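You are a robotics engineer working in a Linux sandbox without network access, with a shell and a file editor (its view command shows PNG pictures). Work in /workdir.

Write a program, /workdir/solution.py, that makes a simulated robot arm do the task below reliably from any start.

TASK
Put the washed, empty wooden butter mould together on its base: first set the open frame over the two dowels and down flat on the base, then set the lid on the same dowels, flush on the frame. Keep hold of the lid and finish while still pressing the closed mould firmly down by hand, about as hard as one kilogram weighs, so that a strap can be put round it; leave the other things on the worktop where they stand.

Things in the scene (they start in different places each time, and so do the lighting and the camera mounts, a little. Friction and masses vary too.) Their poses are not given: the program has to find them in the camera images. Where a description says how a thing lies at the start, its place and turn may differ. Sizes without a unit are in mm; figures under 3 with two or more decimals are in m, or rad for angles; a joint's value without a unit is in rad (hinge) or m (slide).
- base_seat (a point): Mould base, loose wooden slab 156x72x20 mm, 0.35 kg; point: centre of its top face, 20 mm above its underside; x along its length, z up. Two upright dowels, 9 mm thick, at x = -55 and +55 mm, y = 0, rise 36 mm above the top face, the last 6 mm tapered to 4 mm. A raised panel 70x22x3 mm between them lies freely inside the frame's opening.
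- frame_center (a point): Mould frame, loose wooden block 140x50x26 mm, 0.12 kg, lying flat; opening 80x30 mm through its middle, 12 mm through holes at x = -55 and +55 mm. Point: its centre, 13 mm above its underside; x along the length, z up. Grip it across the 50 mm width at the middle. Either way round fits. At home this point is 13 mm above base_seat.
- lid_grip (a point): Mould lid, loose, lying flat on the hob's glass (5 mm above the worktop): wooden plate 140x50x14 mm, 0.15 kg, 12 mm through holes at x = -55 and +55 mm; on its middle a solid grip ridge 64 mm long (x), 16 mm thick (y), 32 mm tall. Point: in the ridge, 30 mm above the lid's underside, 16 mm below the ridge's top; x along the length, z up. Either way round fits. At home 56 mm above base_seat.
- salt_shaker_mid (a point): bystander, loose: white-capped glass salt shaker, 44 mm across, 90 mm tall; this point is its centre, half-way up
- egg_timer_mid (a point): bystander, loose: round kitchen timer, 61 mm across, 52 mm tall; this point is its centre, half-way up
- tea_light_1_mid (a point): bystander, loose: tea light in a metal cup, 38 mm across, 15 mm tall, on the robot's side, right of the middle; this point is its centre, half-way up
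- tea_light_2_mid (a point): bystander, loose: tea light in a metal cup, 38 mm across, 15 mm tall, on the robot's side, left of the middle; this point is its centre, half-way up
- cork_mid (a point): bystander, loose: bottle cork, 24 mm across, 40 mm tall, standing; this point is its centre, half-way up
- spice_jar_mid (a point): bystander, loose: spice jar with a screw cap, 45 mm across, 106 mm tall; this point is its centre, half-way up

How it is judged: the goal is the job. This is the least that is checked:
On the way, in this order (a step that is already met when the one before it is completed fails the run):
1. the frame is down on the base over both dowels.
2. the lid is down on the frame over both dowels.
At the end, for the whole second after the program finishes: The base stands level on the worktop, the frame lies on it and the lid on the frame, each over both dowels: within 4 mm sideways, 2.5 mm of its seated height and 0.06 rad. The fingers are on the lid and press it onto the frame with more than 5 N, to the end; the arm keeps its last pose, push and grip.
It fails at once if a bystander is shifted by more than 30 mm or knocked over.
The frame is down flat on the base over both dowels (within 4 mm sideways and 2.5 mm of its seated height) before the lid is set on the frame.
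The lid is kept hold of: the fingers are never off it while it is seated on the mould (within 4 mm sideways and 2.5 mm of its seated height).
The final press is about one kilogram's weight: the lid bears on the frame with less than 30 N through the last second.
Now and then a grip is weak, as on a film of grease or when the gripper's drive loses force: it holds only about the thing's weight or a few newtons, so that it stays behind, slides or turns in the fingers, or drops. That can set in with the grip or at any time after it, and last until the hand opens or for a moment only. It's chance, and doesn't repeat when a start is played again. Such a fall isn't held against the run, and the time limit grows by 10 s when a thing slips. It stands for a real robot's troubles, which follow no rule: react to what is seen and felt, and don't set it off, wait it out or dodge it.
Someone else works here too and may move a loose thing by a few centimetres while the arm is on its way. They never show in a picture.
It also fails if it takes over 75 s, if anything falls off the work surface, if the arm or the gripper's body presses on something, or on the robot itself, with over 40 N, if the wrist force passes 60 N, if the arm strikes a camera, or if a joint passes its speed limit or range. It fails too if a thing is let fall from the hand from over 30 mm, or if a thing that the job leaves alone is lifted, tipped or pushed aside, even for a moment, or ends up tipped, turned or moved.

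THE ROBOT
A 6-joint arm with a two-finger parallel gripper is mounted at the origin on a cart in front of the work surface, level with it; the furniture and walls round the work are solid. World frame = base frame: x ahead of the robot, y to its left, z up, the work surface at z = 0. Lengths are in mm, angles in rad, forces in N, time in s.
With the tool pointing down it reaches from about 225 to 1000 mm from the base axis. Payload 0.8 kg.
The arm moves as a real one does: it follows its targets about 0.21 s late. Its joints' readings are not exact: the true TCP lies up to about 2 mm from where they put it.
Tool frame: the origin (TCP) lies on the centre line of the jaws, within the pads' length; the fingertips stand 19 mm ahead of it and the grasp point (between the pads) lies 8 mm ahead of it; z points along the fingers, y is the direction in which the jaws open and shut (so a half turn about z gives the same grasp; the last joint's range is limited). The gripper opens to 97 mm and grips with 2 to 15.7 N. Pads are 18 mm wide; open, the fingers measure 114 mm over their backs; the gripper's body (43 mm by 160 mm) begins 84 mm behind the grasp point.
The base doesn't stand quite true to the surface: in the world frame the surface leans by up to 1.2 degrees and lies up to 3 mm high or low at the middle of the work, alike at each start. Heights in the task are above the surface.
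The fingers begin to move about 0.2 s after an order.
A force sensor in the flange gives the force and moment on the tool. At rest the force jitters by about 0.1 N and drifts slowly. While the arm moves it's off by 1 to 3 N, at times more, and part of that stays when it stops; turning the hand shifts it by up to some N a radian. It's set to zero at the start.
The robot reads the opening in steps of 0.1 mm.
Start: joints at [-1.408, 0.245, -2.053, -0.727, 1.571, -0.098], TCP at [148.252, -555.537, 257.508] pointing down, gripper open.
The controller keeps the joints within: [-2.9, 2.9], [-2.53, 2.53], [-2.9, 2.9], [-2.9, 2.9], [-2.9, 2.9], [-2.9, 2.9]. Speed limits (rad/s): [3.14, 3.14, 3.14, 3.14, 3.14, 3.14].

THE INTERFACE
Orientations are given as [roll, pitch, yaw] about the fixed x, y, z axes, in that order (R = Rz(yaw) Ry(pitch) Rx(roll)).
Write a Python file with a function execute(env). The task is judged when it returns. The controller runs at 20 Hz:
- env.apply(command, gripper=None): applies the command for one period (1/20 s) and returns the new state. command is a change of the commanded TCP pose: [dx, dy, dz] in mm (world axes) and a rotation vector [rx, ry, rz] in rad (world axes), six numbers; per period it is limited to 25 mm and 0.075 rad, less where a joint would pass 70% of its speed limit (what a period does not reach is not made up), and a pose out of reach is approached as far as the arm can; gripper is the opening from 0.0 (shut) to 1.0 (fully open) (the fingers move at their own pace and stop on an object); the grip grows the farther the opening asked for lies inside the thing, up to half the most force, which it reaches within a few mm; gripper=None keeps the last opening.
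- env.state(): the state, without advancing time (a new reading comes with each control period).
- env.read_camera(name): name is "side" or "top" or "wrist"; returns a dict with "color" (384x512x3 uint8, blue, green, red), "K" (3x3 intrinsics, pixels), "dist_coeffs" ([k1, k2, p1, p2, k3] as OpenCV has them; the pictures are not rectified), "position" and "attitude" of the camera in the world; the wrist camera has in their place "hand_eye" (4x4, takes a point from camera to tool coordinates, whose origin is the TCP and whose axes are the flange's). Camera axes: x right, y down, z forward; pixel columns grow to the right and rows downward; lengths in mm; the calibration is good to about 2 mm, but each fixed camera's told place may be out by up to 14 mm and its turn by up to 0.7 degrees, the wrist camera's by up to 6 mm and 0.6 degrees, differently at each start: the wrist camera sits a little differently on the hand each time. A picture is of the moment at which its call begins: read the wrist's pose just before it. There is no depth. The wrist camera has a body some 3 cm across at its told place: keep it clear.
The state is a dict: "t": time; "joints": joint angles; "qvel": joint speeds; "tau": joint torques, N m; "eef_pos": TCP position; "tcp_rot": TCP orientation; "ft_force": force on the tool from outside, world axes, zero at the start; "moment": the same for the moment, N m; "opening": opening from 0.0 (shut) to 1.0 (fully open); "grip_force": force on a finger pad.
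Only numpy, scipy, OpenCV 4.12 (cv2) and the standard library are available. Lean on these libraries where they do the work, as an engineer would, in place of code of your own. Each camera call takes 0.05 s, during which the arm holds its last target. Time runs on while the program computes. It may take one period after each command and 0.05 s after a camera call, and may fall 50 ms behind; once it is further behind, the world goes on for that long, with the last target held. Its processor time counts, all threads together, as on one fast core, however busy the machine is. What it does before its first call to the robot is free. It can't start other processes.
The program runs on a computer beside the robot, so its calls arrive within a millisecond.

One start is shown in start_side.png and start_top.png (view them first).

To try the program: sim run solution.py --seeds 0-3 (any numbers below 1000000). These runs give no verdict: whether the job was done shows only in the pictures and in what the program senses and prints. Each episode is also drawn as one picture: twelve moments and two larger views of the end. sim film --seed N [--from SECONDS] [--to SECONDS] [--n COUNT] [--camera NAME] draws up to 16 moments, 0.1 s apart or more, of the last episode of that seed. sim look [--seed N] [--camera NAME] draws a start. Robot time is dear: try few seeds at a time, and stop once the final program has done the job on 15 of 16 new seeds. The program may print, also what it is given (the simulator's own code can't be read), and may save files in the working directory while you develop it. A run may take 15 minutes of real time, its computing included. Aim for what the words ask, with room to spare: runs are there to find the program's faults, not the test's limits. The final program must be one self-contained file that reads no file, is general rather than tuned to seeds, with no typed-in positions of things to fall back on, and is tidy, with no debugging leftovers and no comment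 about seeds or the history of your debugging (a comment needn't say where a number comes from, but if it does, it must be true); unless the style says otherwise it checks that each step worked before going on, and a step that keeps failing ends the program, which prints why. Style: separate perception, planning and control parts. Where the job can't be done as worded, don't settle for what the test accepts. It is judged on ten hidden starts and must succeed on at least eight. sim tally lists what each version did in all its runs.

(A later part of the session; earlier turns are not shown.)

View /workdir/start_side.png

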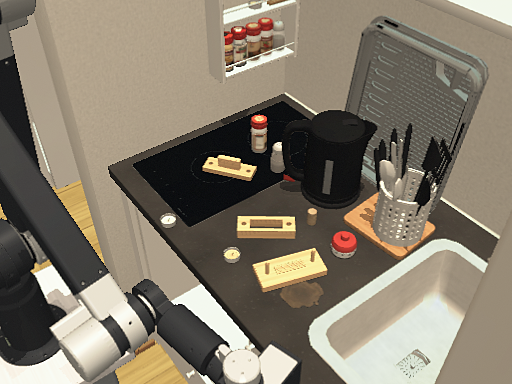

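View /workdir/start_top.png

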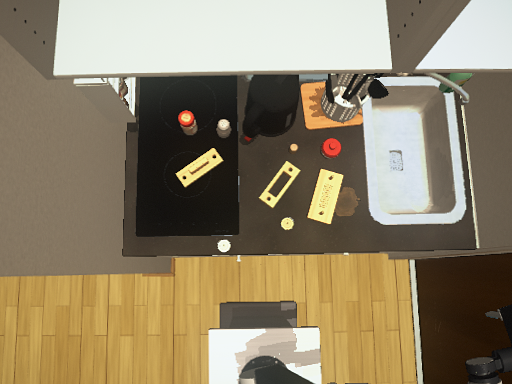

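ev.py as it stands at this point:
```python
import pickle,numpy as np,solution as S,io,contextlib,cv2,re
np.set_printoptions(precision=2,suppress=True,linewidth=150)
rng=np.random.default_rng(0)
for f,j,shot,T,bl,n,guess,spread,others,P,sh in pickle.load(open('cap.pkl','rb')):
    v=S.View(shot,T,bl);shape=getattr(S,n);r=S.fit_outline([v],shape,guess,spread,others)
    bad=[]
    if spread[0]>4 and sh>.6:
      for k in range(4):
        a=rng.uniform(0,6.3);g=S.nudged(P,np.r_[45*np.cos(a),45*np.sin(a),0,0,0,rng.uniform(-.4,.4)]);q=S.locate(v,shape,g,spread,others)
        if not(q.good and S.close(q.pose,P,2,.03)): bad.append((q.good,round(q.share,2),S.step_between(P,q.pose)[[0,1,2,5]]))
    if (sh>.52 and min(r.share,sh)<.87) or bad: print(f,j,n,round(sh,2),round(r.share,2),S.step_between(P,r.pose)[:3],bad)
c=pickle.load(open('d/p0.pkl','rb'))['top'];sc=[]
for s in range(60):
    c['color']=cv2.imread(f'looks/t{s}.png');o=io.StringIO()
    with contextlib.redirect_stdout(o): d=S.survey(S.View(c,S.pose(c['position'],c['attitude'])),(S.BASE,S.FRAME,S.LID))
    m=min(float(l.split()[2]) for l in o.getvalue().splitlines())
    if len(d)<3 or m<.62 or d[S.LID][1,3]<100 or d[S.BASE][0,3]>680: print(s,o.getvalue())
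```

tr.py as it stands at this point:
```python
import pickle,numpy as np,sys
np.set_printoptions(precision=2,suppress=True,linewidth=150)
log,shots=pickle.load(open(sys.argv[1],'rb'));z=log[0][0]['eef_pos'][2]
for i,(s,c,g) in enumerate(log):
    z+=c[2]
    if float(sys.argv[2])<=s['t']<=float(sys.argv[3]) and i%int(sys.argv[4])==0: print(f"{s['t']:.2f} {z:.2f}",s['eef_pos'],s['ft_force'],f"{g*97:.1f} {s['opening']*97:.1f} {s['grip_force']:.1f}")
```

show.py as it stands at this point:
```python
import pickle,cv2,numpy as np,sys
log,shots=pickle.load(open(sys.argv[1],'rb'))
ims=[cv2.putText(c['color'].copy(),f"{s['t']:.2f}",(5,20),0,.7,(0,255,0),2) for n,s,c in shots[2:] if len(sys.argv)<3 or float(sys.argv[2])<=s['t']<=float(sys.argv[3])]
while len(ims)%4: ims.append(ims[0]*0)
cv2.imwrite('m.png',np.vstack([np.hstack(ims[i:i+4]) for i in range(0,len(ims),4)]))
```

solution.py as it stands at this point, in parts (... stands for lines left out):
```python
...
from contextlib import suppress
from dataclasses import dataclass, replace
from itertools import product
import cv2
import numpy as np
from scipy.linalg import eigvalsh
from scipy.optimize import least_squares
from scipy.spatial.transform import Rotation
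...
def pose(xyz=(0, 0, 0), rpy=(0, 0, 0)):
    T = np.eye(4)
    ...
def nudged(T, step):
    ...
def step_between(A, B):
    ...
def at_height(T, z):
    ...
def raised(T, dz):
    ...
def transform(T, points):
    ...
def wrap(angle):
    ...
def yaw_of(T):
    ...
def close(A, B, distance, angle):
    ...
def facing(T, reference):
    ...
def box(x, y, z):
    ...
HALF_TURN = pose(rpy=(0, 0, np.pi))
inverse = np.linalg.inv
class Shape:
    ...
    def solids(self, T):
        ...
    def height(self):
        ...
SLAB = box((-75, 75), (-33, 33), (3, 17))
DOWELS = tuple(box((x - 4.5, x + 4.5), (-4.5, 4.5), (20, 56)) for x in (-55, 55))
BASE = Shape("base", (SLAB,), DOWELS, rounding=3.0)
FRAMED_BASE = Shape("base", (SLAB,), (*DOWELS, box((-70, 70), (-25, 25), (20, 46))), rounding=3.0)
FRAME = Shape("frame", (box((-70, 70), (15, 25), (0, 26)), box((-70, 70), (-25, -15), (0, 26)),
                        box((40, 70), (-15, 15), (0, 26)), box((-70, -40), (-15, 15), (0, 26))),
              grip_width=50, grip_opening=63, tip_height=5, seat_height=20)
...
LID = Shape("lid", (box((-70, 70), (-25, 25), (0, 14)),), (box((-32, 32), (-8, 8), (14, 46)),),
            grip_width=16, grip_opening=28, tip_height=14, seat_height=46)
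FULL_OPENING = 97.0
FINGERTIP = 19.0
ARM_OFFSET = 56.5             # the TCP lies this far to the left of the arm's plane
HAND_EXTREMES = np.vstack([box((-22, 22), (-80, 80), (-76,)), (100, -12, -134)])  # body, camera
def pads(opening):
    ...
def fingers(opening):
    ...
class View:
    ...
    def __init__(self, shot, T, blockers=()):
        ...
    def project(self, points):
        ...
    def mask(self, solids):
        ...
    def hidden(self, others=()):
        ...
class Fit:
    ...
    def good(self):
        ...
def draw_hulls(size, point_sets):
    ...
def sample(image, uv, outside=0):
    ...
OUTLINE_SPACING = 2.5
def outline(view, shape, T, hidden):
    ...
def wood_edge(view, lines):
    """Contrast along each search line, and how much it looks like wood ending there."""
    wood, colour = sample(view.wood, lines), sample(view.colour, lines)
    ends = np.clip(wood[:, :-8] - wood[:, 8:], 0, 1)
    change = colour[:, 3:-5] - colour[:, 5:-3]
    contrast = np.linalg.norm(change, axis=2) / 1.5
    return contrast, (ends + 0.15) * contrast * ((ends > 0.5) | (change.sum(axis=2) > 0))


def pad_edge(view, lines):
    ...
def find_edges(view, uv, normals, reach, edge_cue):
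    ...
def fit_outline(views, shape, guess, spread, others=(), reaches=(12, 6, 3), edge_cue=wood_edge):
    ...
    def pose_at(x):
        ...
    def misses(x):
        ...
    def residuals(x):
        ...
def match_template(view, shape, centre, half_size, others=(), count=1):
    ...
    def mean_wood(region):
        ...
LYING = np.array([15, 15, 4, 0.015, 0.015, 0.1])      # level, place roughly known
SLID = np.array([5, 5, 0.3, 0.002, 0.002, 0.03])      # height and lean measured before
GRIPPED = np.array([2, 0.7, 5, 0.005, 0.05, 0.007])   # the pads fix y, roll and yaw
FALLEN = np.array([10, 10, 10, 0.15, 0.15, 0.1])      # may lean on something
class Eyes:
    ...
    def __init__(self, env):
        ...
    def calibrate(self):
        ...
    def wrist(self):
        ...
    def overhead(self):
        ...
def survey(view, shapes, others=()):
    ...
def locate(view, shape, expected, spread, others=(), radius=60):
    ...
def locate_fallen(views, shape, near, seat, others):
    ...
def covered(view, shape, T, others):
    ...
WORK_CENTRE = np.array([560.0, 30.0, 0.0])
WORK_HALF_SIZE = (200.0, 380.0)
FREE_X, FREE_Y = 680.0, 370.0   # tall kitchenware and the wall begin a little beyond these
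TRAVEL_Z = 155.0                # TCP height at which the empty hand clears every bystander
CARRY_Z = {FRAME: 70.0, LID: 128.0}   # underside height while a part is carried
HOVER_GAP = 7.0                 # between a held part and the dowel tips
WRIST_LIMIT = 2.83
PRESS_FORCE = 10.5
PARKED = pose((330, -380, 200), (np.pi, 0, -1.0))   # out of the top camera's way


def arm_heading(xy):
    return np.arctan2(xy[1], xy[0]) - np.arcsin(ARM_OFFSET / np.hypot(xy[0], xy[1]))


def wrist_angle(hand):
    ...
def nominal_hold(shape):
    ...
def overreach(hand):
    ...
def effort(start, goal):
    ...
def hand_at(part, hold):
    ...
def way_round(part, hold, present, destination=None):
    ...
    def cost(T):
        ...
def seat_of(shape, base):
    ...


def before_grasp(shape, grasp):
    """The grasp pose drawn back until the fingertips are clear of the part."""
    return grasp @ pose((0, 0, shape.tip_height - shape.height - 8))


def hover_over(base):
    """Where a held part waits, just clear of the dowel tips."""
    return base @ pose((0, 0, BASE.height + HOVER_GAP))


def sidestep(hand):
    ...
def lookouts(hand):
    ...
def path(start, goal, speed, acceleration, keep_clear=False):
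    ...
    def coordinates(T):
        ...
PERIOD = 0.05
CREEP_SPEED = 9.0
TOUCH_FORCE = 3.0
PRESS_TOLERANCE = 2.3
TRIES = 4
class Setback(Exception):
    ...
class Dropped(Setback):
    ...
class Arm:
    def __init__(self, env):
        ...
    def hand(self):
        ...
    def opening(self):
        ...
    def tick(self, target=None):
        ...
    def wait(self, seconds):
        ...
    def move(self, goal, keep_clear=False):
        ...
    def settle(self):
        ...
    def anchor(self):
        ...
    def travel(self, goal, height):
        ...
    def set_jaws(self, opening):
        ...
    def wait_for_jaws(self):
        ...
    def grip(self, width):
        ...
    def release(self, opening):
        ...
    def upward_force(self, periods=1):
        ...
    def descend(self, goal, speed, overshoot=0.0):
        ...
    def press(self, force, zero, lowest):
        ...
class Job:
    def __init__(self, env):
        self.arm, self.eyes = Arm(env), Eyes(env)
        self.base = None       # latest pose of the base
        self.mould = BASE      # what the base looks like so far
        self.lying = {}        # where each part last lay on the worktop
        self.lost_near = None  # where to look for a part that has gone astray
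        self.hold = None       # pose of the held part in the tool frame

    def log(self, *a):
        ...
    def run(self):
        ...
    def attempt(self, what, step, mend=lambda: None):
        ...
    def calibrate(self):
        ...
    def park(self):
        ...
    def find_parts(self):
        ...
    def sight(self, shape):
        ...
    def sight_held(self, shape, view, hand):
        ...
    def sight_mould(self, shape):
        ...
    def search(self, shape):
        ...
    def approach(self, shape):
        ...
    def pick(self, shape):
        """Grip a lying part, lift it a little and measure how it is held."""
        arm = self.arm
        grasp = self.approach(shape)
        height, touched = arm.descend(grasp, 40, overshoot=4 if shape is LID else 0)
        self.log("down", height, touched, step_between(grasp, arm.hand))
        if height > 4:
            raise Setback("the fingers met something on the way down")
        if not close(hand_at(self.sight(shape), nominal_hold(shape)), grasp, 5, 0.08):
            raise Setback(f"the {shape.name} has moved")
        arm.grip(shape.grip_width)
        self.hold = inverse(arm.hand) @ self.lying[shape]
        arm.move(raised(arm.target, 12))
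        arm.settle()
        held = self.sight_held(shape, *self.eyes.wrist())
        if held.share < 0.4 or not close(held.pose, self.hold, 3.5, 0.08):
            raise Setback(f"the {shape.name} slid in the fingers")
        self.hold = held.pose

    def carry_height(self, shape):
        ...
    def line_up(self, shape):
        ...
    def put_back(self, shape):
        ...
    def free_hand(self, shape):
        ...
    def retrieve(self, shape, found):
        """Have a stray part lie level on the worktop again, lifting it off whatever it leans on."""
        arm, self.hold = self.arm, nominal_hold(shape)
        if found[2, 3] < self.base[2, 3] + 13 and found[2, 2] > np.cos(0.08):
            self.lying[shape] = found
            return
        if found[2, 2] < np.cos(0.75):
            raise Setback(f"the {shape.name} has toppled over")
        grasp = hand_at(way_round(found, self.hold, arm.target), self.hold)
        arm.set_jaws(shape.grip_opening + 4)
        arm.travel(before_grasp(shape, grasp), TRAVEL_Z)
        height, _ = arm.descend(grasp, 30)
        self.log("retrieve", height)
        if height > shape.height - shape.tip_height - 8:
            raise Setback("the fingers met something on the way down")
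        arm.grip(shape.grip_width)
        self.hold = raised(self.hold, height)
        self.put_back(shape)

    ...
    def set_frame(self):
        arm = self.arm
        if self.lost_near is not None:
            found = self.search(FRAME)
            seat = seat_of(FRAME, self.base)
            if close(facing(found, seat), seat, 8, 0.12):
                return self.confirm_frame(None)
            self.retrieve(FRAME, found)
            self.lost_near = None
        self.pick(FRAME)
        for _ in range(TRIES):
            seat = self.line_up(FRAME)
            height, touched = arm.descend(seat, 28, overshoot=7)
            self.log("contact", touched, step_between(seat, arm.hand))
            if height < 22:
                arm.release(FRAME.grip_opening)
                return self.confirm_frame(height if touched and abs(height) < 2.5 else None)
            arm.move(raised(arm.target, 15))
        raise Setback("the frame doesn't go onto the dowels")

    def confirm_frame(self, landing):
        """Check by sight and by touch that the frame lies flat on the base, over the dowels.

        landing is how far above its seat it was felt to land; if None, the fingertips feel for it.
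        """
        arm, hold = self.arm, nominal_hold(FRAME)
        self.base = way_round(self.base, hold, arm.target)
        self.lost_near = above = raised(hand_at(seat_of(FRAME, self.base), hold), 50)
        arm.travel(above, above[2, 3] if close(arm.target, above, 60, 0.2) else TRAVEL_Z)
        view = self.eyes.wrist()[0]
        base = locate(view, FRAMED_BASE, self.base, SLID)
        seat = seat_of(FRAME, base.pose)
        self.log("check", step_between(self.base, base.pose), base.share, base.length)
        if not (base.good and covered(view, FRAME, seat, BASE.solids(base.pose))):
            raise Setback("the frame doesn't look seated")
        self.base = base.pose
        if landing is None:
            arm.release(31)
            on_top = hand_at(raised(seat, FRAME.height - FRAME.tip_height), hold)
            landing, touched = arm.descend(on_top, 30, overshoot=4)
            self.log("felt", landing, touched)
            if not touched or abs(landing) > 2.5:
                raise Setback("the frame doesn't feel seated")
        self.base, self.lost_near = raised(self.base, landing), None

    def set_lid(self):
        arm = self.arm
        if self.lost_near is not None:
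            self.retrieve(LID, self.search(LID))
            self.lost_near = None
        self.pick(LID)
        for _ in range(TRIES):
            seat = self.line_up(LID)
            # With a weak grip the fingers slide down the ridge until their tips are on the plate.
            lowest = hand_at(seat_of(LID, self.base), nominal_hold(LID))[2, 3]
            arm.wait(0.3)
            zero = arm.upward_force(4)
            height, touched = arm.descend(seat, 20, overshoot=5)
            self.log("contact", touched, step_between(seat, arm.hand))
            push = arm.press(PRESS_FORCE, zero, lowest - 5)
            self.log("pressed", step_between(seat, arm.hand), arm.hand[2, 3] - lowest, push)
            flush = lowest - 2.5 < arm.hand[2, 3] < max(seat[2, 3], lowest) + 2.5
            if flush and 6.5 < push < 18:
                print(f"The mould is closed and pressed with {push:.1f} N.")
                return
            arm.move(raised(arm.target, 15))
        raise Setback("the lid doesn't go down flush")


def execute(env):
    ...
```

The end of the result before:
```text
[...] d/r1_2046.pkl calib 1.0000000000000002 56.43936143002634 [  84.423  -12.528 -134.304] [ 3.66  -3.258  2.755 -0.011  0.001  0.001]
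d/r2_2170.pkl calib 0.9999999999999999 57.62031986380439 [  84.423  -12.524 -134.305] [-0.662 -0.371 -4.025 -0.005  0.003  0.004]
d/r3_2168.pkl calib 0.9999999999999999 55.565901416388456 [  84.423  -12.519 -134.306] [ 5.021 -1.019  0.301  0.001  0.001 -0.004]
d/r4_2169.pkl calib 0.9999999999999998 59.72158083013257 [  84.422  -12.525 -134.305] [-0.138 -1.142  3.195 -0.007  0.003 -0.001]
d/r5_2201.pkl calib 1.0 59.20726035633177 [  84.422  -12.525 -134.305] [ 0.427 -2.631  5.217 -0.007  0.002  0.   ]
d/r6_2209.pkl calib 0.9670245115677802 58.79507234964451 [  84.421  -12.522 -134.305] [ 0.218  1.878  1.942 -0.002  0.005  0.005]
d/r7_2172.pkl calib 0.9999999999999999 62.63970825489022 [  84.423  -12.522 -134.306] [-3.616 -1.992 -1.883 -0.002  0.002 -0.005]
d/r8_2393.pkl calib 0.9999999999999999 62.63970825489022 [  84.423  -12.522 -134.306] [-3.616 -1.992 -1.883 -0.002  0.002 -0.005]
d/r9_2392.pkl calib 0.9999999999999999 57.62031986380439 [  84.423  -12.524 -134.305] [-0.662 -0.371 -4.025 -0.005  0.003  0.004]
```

```bash
cd /workdir; python3 - <<'E'
import pickle,numpy as np,solution as S,cv2
o=[]
for f,j,shot,T,bl,n,guess,spread,others,P,sh in pickle.load(open('cap.pkl','rb')):
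    if (f,j) in(('d/r5_2201.pkl',11),('d/r4_2169.pkl',12),('d/r6_2209.pkl',3)):
        v=S.View(shot,T,bl);shape=getattr(S,n);r=S.fit_outline([v],shape,guess,spread,others)
        p,uv,N=S.outline(v,shape,r.pose,v.hidden(others));fd,ok=S.find_edges(v,uv,N,3,S.wood_edge);m=((fd-uv)*N).sum(1)
        im=cv2.resize(v.colour.astype('u1'),None,fx=4,fy=4,interpolation=0)
        for q,k,e in zip(fd,ok,m): cv2.circle(im,tuple(((q+.5)*4).astype(int)),2,(255,0,0) if not k else (0,200,0) if abs(e)<1.2 else (0,0,255),-1)
        o.append(im[280:1500,850:1450])
cv2.imwrite('m.png',np.hstack(o))
E
```

View /workdir/m.png

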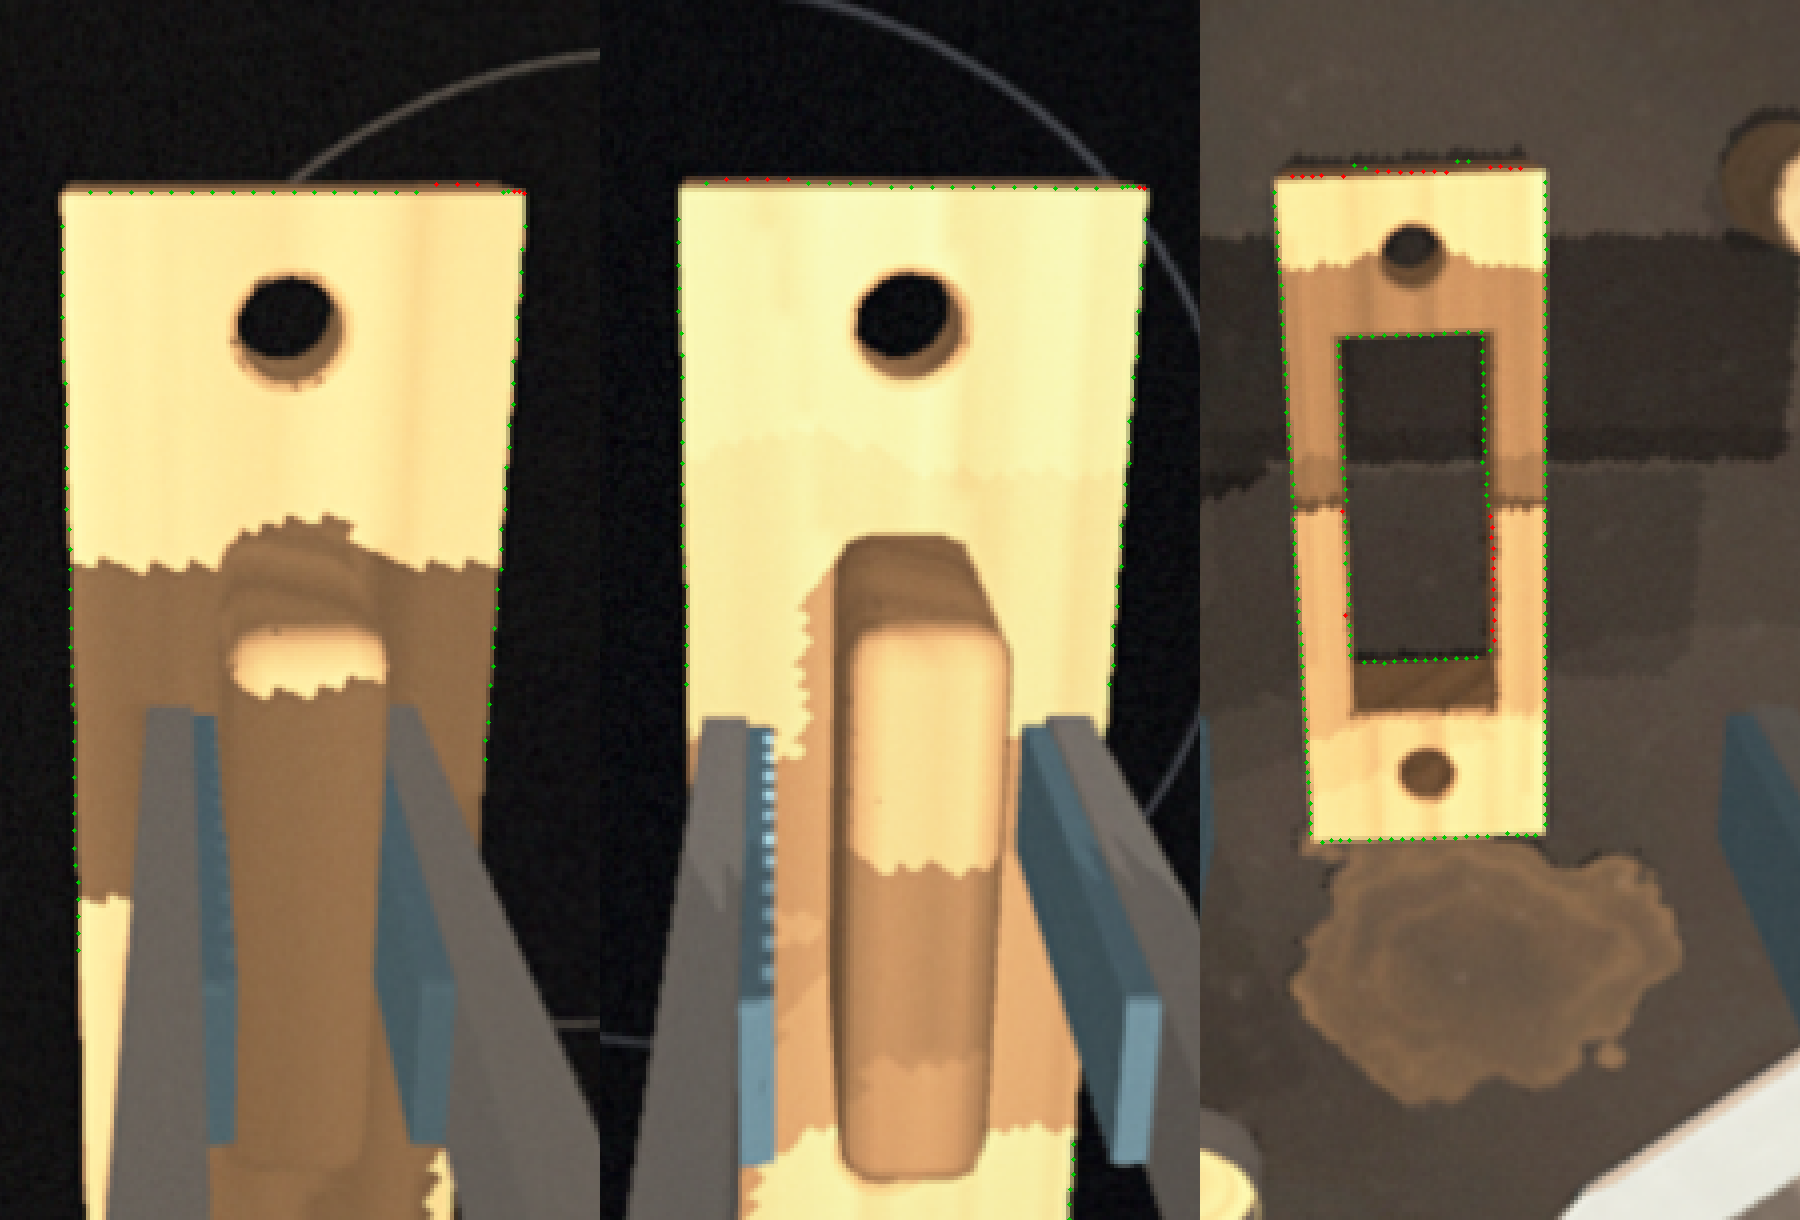

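```bash
cd /workdir; sed -i 's/wood\[:, :-8\] - wood\[:, 8:\]/wood[:, 2:-6] - wood[:, 7:-1]/; s/(ends + 0.15) \* contrast/(ends + 0.12) * contrast/' solution.py; python3 ev.py
cat > inj.py <<'E'
# test wrapper: opens the jaws for a moment at a chosen point of a carry
import sys,pickle,numpy as np,os,json
sys.path.insert(0,'/workdir')
import solution,dev
class Inj(dev.Rec):
    def __init__(s,env,cfg): super().__init__(env);s.cfg=cfg;s.left=0;s.done=False;s.job=None
    def apply(s,c,g=None):
        j=s.job;part,dist,zmax=s.cfg
        if not s.done and j.arm.held_width==part and j.hold is not None:
            st=s.e.state();d=np.linalg.norm(st['eef_pos'][:2]-j.base[:2,3])
            if d<dist and (zmax<0 and st['eef_pos'][2]>-zmax or st['eef_pos'][2]<zmax): s.done=True;s.left=5;print('INJECT',st['t'],d,st['eef_pos'])
        if s.left: s.left-=1;g=(part+7)/97
        return super().apply(c,g)
def execute(env):
    np.set_printoptions(precision=3, suppress=True, linewidth=160)
    r=Inj(env,json.load(open('inj.json')));r.job=solution.Job(r)
    try: r.job.run()
    except solution.Setback as e: print('Stopped',e)
    finally:
        f=f'd/i{os.getpid()}.pkl';pickle.dump((r.log,r.shots),open(f,'wb'));print('saved',f)
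E
echo '[50,70,999]' > inj.json; sim run inj.py --seeds 11,12,13 2>&1 | grep -v -e sight -e survey -e calib
```

```text
d/r3_2168.pkl 7 FRAME 0.55 0.59 [ 0.   -0.02 -0.04] []
d/r3_2168.pkl 7 BASE 1.0 1.0 [-0.07  0.03 -0.01] [(False, 1.0, array([-12.14,  20.34,   0.  ,  -0.01])), (False, 1.0, array([-14.04,  42.75,   0.  ,  -0.06]))]
d/r3_2168.pkl 13 LID 0.84 1.0 [ 0.   -0.08 -0.17] []
d/r4_2169.pkl 7 FRAME 0.82 1.0 [0.02 0.   0.05] []
d/r4_2169.pkl 11 LID 0.89 0.77 [ 0.33  0.14 -0.3 ] []
d/r4_2169.pkl 12 LID 0.86 0.96 [0.7 0.3 0.1] []
d/r7_2172.pkl 4 FRAME 0.64 0.86 [-0.05  0.   -0.06] []
d/r7_2172.pkl 5 FRAME 0.57 0.88 [ 0.07 -0.02  0.05] []
d/r7_2172.pkl 6 FRAME 0.57 0.88 [ 0.03 -0.02 -0.04] []
d/r7_2172.pkl 7 FRAME 0.82 1.0 [ 0.03 -0.02  0.14] []
d/r7_2172.pkl 18 LID 0.77 1.0 [ 0.1   0.26 -0.35] []
d/r5_2201.pkl 7 FRAME 0.8 0.83 [-0.01  0.02  0.08] []
d/r6_2209.pkl 3 FRAME 0.72 0.86 [-0.11 -0.15 -0.48] []
d/r6_2209.pkl 7 FRAME 0.82 0.91 [ 0.02 -0.   -0.07] []
45 survey base 0.81 [ 440. -135.    0.] 1.31
survey lid 0.75 [461. 294.   0.] 1.66
survey frame 0.6 [590. -84.   0.] 2.53

seed 11: ran (44.52 s, 1.62 s of it while the program computed)
  peaks (forces smoothed over 0.04 s; joint_speed as a share of its limit): {'wrist_N': 11.22, 'joint_speed': 0.46}
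  printed:
    3.40 base [ 459.6   -175.058    0.379] [ 0.006 -0.007  1.   ] 0.9999999999999999 117.95361668707824
    8.54 down -0.06806883192737345 False [-1.644  0.378 -0.068  0.001  0.003 -0.   ]
    9.84 held [ 1.327 -0.066  0.046 -0.002 -0.001 -0.   ] 0.9696826831048749 133.27973146230414
    INJECT 11.2417 62.2997481755643 [ 462.263 -112.815   95.046]
    11.8 s, setting the frame: it slipped out of the fingers
    15.89 fallen 0.9999999999999986 [484.803 -77.474   0.551] [ 0.001 -0.014  1.   ] 0.8789834825825629 299.3344726899466 1027.499999999999
    21.02 down -0.07940605474500018 False [-1.479  0.496 -0.079  0.001  0.003  0.   ]
    22.27 held [ 1.341 -0.056 -0.308 -0.005 -0.006  0.001] 0.9694518055815659 133.55081354771437
    24.47 held [ 1.396 -0.069 -0.292 -0.005 -0.     0.   ] 0.670321395123163 19.56355413954448
    24.47 mould [ 0.111  0.753  0.004 -0.    -0.    -0.001] 0.9999999999999998 64.98521203168765
    26.82 contact True [ 0.446 -0.129  0.683 -0.001 -0.002  0.   ]
    28.42 check [ 0.148 -0.252  0.196 -0.     0.     0.001] 0.9913957137041087 70.61959951770858
    34.57 down -0.8008886437575384 True [ 0.528 -0.192 -0.801  0.001 -0.003 -0.001]
    35.87 held [ 0.097 -0.124 -0.824 -0.002 -0.018 -0.001] 0.9999999999999998 60.78073802458605
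    39.72 held [-0.005 -0.135 -0.759 -0.002 -0.016 -0.   ] 0.9999999999999998 10.658018901018504
    39.72 mould [ 0.004 -0.045 -0.04   0.     0.    -0.   ] 0.9999999999999999 64.98453336004091
    41.82 contact True [ 0.674 -0.275  0.388 -0.001 -0.003  0.   ]
    43.22 pressed [ 0.82  -0.341  0.384 -0.001 -0.004  0.   ] -0.4425509300147752 10.751236383090223
    The mould is closed and pressed with 10.8 N.
    saved d/i2604.pkl
seed 12: ran (46.55 s, 1.65 s of it while the program computed)
  peaks (forces smoothed over 0.04 s; joint_speed as a share of its limit): {'wrist_N': 10.97, 'joint_speed': 0.22}
  printed:
    3.45 base [ 555.651 -244.29    -1.468] [ 0.008 -0.01   1.   ] 0.9999999999999999 117.69295049205152
    8.59 down -0.13139687170157188 False [-1.203 -0.22  -0.131  0.001  0.002 -0.001]
    9.84 held [ 0.881 -0.105 -0.265 -0.004  0.002  0.   ] 0.8721166511807901 126.54952330893536
    INJECT 11.2917 62.962391566541555 [ 563.601 -181.831   98.701]
    11.9 s, setting the frame: it slipped out of the fingers
    15.84 fallen 0.8136340676222333 [ 542.3   -166.653   -0.255] [ 0.004 -0.018  1.   ] 0.578710060101874 221.12411495346134 875.0000000000023
    20.86 down -0.2687270876584016 False [-1.476  0.464 -0.269  0.001  0.003 -0.   ]
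    22.11 held [ 1.248 -0.155 -0.841 -0.001 -0.005  0.001] 0.8971397365235027 131.37451934129848
    24.16 held [ 1.074 -0.183 -0.702 -0.002  0.002 -0.   ] 0.9999999999999998 23.10120514628782
    24.16 mould [-0.398  0.348 -0.034  0.     0.    -0.   ] 1.0000000000000002 64.89596207951885
    26.71 contact True [-0.062 -0.248 -1.643 -0.    -0.    -0.   ]
    28.31 check [ 0.363 -0.262 -0.319  0.    -0.     0.   ] 0.9662726733378075 70.65715603765109
    34.85 down -0.6109463130832253 True [ 0.498 -0.661 -0.611  0.001 -0.002 -0.001]
    36.15 held [ 0.609 -0.209 -0.73  -0.    -0.019  0.   ] 0.9999999999999999 62.24733817386039
    40.65 held [ 0.842 -0.207 -0.672 -0.    -0.024  0.003] 1.0000000000000002 12.149894525908545
    40.65 mould [ 0.061  0.176  0.049 -0.    -0.    -0.   ] 0.9523762337282127 64.956535523077
    42.45 contact True [ 0.351 -0.495  3.086 -0.001 -0.002 -0.   ]
    45.25 pressed [ 0.868 -0.771  3.035 -0.003 -0.005 -0.   ] 2.2916330526302744 12.10245903212415
    The mould is closed and pressed with 12.1 N.
    saved d/i2605.pkl
seed 13: ran (44.59 s, 1.49 s of it while the program computed)
  peaks (forces smoothed over 0.04 s; joint_speed as a share of its limit): {'wrist_N': 17.38, 'joint_speed': 0.25}; upsets: ['mould_frame was moved 32 mm at 2.0 s']
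  printed:
    4.25 base [590.279 -27.239   1.319] [ 0.004 -0.006  1.   ] 0.9792583980239288 115.2870130445968
    9.86 down -0.22626444064011508 False [-1.765  1.032 -0.226  0.002  0.003  0.   ]
    11.16 held [-0.007 -0.032  0.231 -0.007 -0.001  0.   ] 0.8624035146641779 119.72146052121907
    INJECT 12.9583 61.49645769209846 [552.617 -75.854  98.307]
    13.6 s, setting the frame: it slipped out of the fingers
    17.71 fallen 1.0000000000000009 [ 572.414 -109.207    1.606] [ 0.001 -0.001  1.   ] 0.9528953325539459 270.1110569729918 960.000000000001
    22.06 down -0.3568573856843358 False [-1.638  0.505 -0.357  0.001  0.003  0.   ]
    23.31 held [ 0.359 -0.09  -0.316 -0.001 -0.005  0.   ] 0.9521733307507004 135.04763740714228
    25.31 held [ 0.41  -0.114 -0.088 -0.001  0.001 -0.   ] 0.9085893272680945 22.34483448557239
    25.31 mould [-0.34   0.501 -0.033  0.     0.    -0.001] 0.9999999999999998 64.94164544962402
    27.71 contact True [ 0.595 -0.223  0.599 -0.001 -0.003 -0.   ]
    29.31 check [ 0.435 -0.088 -0.114  0.     0.    -0.001] 0.9999999999999999 70.55709611807626
    35.09 down -0.2996801100147337 True [-0.165 -0.261 -0.3    0.    -0.001 -0.   ]
    36.39 held [ 0.025 -0.146 -0.335 -0.004 -0.014 -0.002] 0.9270999376536173 57.22195305246429
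    39.74 held [ 0.499 -0.137 -0.206 -0.004 -0.019  0.   ] 0.9999999999999999 11.761630499976462
    39.74 mould [-0.136 -0.054 -0.047  0.     0.    -0.   ] 1.0 64.99228971241435
    41.89 contact True [ 0.708 -0.217  0.252 -0.001 -0.003 -0.   ]
    43.29 pressed [ 0.822 -0.224  0.246 -0.001 -0.004 -0.   ] -0.09143621448055228 9.343612790706423
    The mould is closed and pressed with 9.3 N.
    saved d/i2608.pkl
seed 11 drawn, picture: /workdir/pics/film_20_11.png
seed 12 drawn, picture: /workdir/pics/film_20_12.png
seed 13 drawn, picture: /workdir/pics/film_20_13.png
3 run
```

```bash
cd /workdir; python3 tr.py d/i2605.pkl 25.4 27.2 2; python3 show.py d/i2605.pkl 9 45
```

View /workdir/m.png

```text
25.41 57.78 [ 555.21 -245.59   64.64] [ 1.26 -1.01 -0.87] 0.0 50.2 7.8
25.51 54.98 [ 554.91 -245.42   61.68] [ 0.68 -0.94  0.26] 0.0 50.2 7.8
25.61 52.18 [ 554.73 -245.32   58.78] [ 1.09 -0.36 -0.  ] 0.0 50.2 7.9
25.71 49.38 [ 554.61 -245.25   55.94] [ 0.48 -0.45 -0.1 ] 0.0 50.2 7.9
25.81 46.58 [ 554.54 -245.21   53.1 ] [ 0.44 -0.57 -0.29] 0.0 50.2 7.9
25.91 44.93 [ 554.48 -245.17   50.29] [ 0.74 -0.28 -0.33] 0.0 50.2 7.8
26.01 44.03 [ 554.37 -245.11   47.76] [ 0.93 -0.79 -0.26] 0.0 50.2 7.8
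26.11 43.13 [ 554.34 -245.09   46.1 ] [ 1.52 -1.11 -0.6 ] 0.0 50.2 7.8
26.21 42.23 [ 554.36 -245.11   45.  ] [ 1.42 -1.5  -0.13] 0.0 50.2 7.8
26.31 41.33 [ 554.37 -245.12   44.05] [ 0.96 -1.29 -0.11] 0.0 50.2 7.8
26.41 40.43 [ 554.55 -245.21   43.35] [ 0.61 -1.23  1.77] 0.0 50.1 7.9
26.51 39.53 [ 554.62 -245.22   42.68] [ 0.97 -0.64  2.02] 0.0 50.2 7.9
26.61 38.63 [ 554.54 -245.22   41.69] [ 1.12 -0.96  2.91] 0.0 50.2 7.9
26.71 40.26 [ 554.47 -245.21   40.64] [ 0.89 -1.43  2.26] 0.0 50.2 7.9
26.81 40.26 [ 554.37 -245.15   40.13] [ 0.92 -1.31  1.91] 63.0 50.2 7.9
26.91 40.26 [ 554.36 -245.15   40.12] [ 0.6  -1.59  1.99] 63.0 50.2 7.9
27.01 40.26 [ 554.32 -245.09   40.06] [ 0.92 -0.91  0.09] 63.0 59.0 0.0
27.11 40.26 [ 554.26 -245.05   40.01] [ 0.73 -0.43 -0.02] 63.0 62.5 0.0
```

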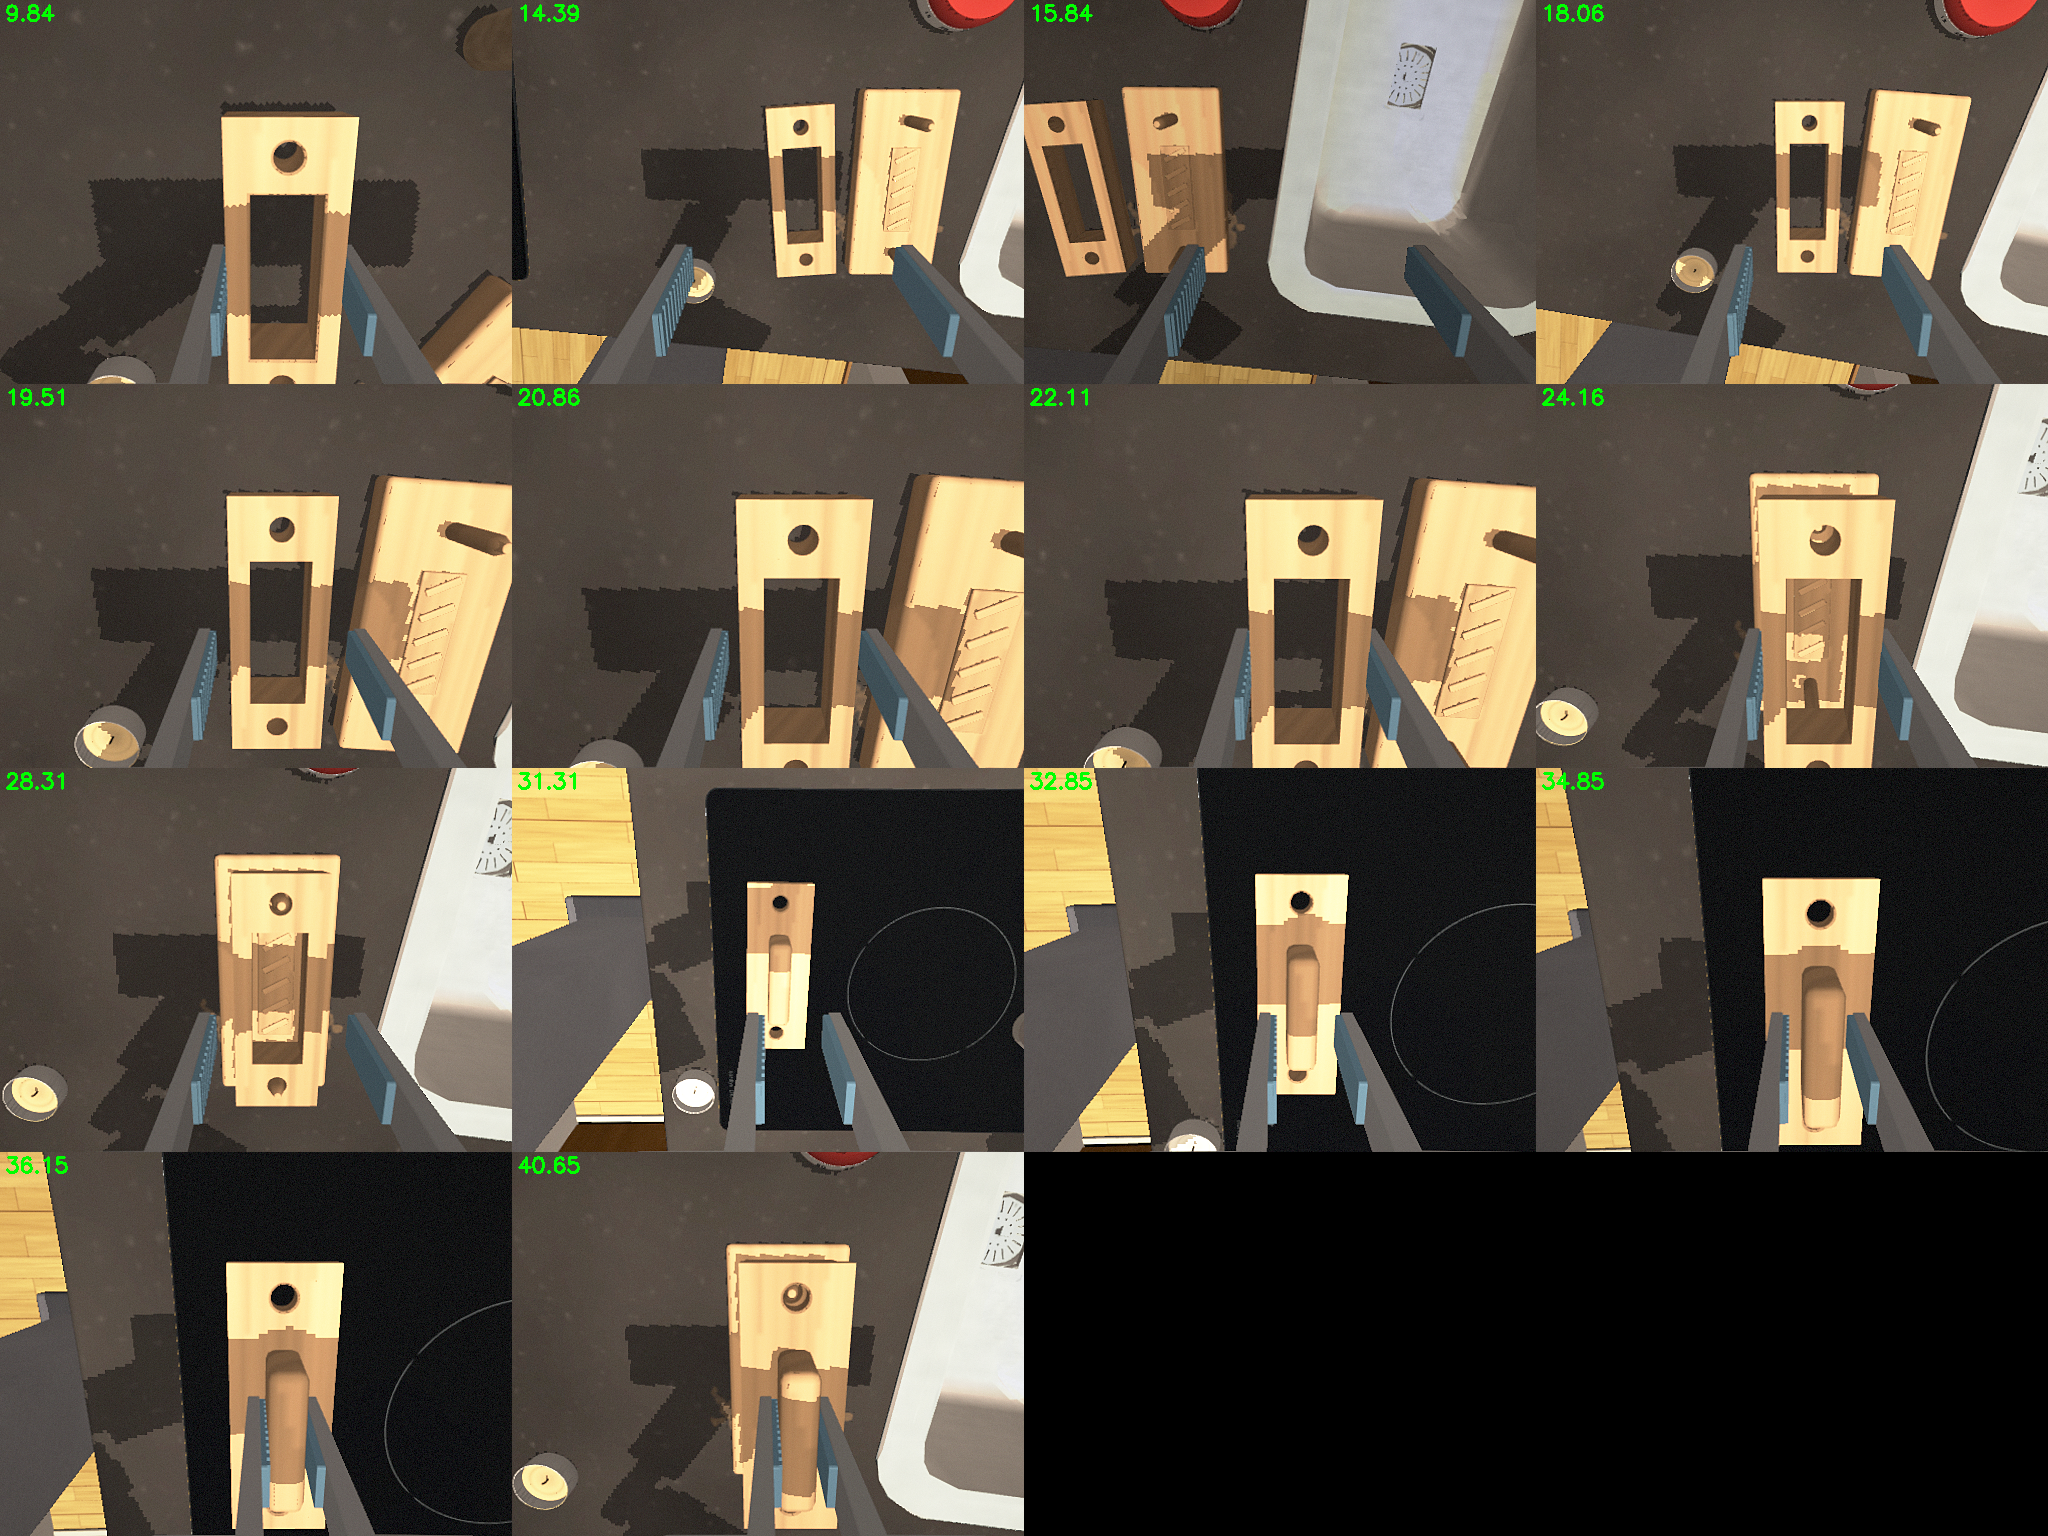

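```bash
cd /workdir; python3 - <<'E'
s=open('solution.py').read()
def rep(a,b,n=1):
    global s
    assert s.count(a)==n,(a,s.count(a))
    s=s.replace(a,b)
rep("return self.confirm_frame(None)","return self.confirm_frame(felt=False)")
rep("self.confirm_frame(height if touched and abs(height) < 2.5 else None)","self.confirm_frame(felt=touched and abs(height) < SEAT_TOLERANCE)")
rep("def confirm_frame(self, landing):","def confirm_frame(self, felt):")
rep("landing is how far above its seat it was felt to land; if None, the fingertips feel for it.","Unless it was felt to land at the right height, the fingertips feel for its top.")
rep("if landing is None:","if not felt:")
rep("landing, touched = arm","height, touched = arm")
rep('"felt", landing','"felt", height')
rep("abs(landing) > 2.5","abs(height) > SEAT_TOLERANCE")
rep("self.base, self.lost_near = raised(self.base, landing), None","self.lost_near = None")
rep("flush = lowest - 2.5 < arm.hand[2, 3] < max(seat[2, 3], lowest) + 2.5","flush = lowest - SEAT_TOLERANCE < arm.hand[2, 3] < max(seat[2, 3], lowest) + SEAT_TOLERANCE")
rep("PRESS_FORCE = 10.5\n","PRESS_FORCE = 10.5\nSEAT_TOLERANCE = 2.8            # between a seat's height as seen and as felt\n")
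rep('''        if found[2, 3] < self.base[2, 3] + 13 and found[2, 2] > np.cos(0.08):
''','''        if lies_free(shape, found, self.base):
''')
rep("shape.tip_height - 8:\n","shape.tip_height - 4:\n")
rep("def hover_over(base):",'''def lies_free(shape, part, base):
    """Whether a part lies level on the worktop, with the base out of the open fingers' way."""
    reach = shape.grip_opening / 2 + 10
    fingertips = transform(inverse(base) @ part, box((-10, 0, 10), (-reach, reach), (0,)))
    blocked = (np.abs(fingertips[:, :2]) < (78, 36)).all(axis=1).any()
    return part[2, 3] < base[2, 3] + 13 and part[2, 2] > np.cos(0.08) and not blocked


def hover_over(base):''')
rep("lifting it off whatever it leans on","lifting it clear of the mould if need be")
open('solution.py','w').write(s)
E
echo '[50,22,999]' > inj.json; sim run inj.py --seeds 14,15,16 2>&1 | grep -v -e sight -e survey -e calib -e held
```

```text
seed 14: ran (1.5 s)
  peaks (forces smoothed over 0.04 s; joint_speed as a share of its limit): {'wrist_N': 0.01, 'joint_speed': 0.0}
  printed:
    saved d/i2705.pkl
seed 15: ran (33.37 s, 2.77 s of it while the program computed)
  peaks (forces smoothed over 0.04 s; joint_speed as a share of its limit): {'wrist_N': 23.05, 'joint_speed': 0.67}
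  printed:
    3.64 base [ 457.401 -256.103   -1.819] [0.008 0.002 1.   ] 0.9834309459052648 120.40272529810757
    8.97 down -0.061789388413121316 False [-1.061  0.11  -0.062  0.001  0.002 -0.   ]
    INJECT 12.0667 21.418320672454534 [ 472.556 -240.969   95.162]
    12.7 s, setting the frame: it slipped out of the fingers
    16.77 fallen 0.0 [ 461.064 -259.405   30.794] [-0.402  0.526  0.749] 0.6013078657800566 21.918793809974577 252.49999999999994
    20.47 retrieve 10.8286233634348
    21.4 s, setting the frame: the jaws stopped at 5.2 mm instead of 50 mm
    26.02 fallen 0.37026810602102306 [ 477.698 -268.108   35.652] [ 0.519 -0.674  0.526] 0.5839786763972231 108.21333319644928 475.00000000000114
    26.0 s, setting the frame: the frame has toppled over
    30.55 fallen 0.378689443663755 [ 477.447 -268.342   35.66 ] [ 0.521 -0.675  0.522] 0.5533173368923752 85.00240763439666 444.99999999999915
    30.6 s, setting the frame: the frame has toppled over
    Stopped setting the frame failed 4 times, last because the frame has toppled over
    saved d/i2706.pkl
seed 16: stopped at 19.54 s: the force at the wrist passed 60 N (19.54 s, 1.32 s of it while the program computed)
  peaks (forces smoothed over 0.04 s; joint_speed as a share of its limit): {'wrist_N': 60.51, 'joint_speed': 0.24}; upsets: ['mould_frame was moved 20 mm at 2.1 s']
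  printed:
    3.90 base [583.587 -80.837   0.044] [ 0.002 -0.007  1.   ] 1.0000000000000002 120.49462050774075
    9.16 down -0.05478002882313859 False [-1.432  0.676 -0.055  0.001  0.003  0.   ]
    INJECT 12.1083 18.38271181792871 [566.356 -87.243  97.418]
    12.66 mould [ 1.474 -0.45   0.014 -0.     0.    -0.023] 0.9999999999999998 64.9320648580225
    12.8 s, setting the frame: it slipped out of the fingers
    16.46 fallen 0.675375283904543 [592.595 -69.435   1.649] [ 0.011 -0.052  0.999] 0.7911072053844571 54.823950573817 209.99999999999994
    saved d/i2708.pkl
seed 15 drawn, picture: /workdir/pics/film_23_15.png
seed 16 drawn, picture: /workdir/pics/film_23_16.png
3 run
```

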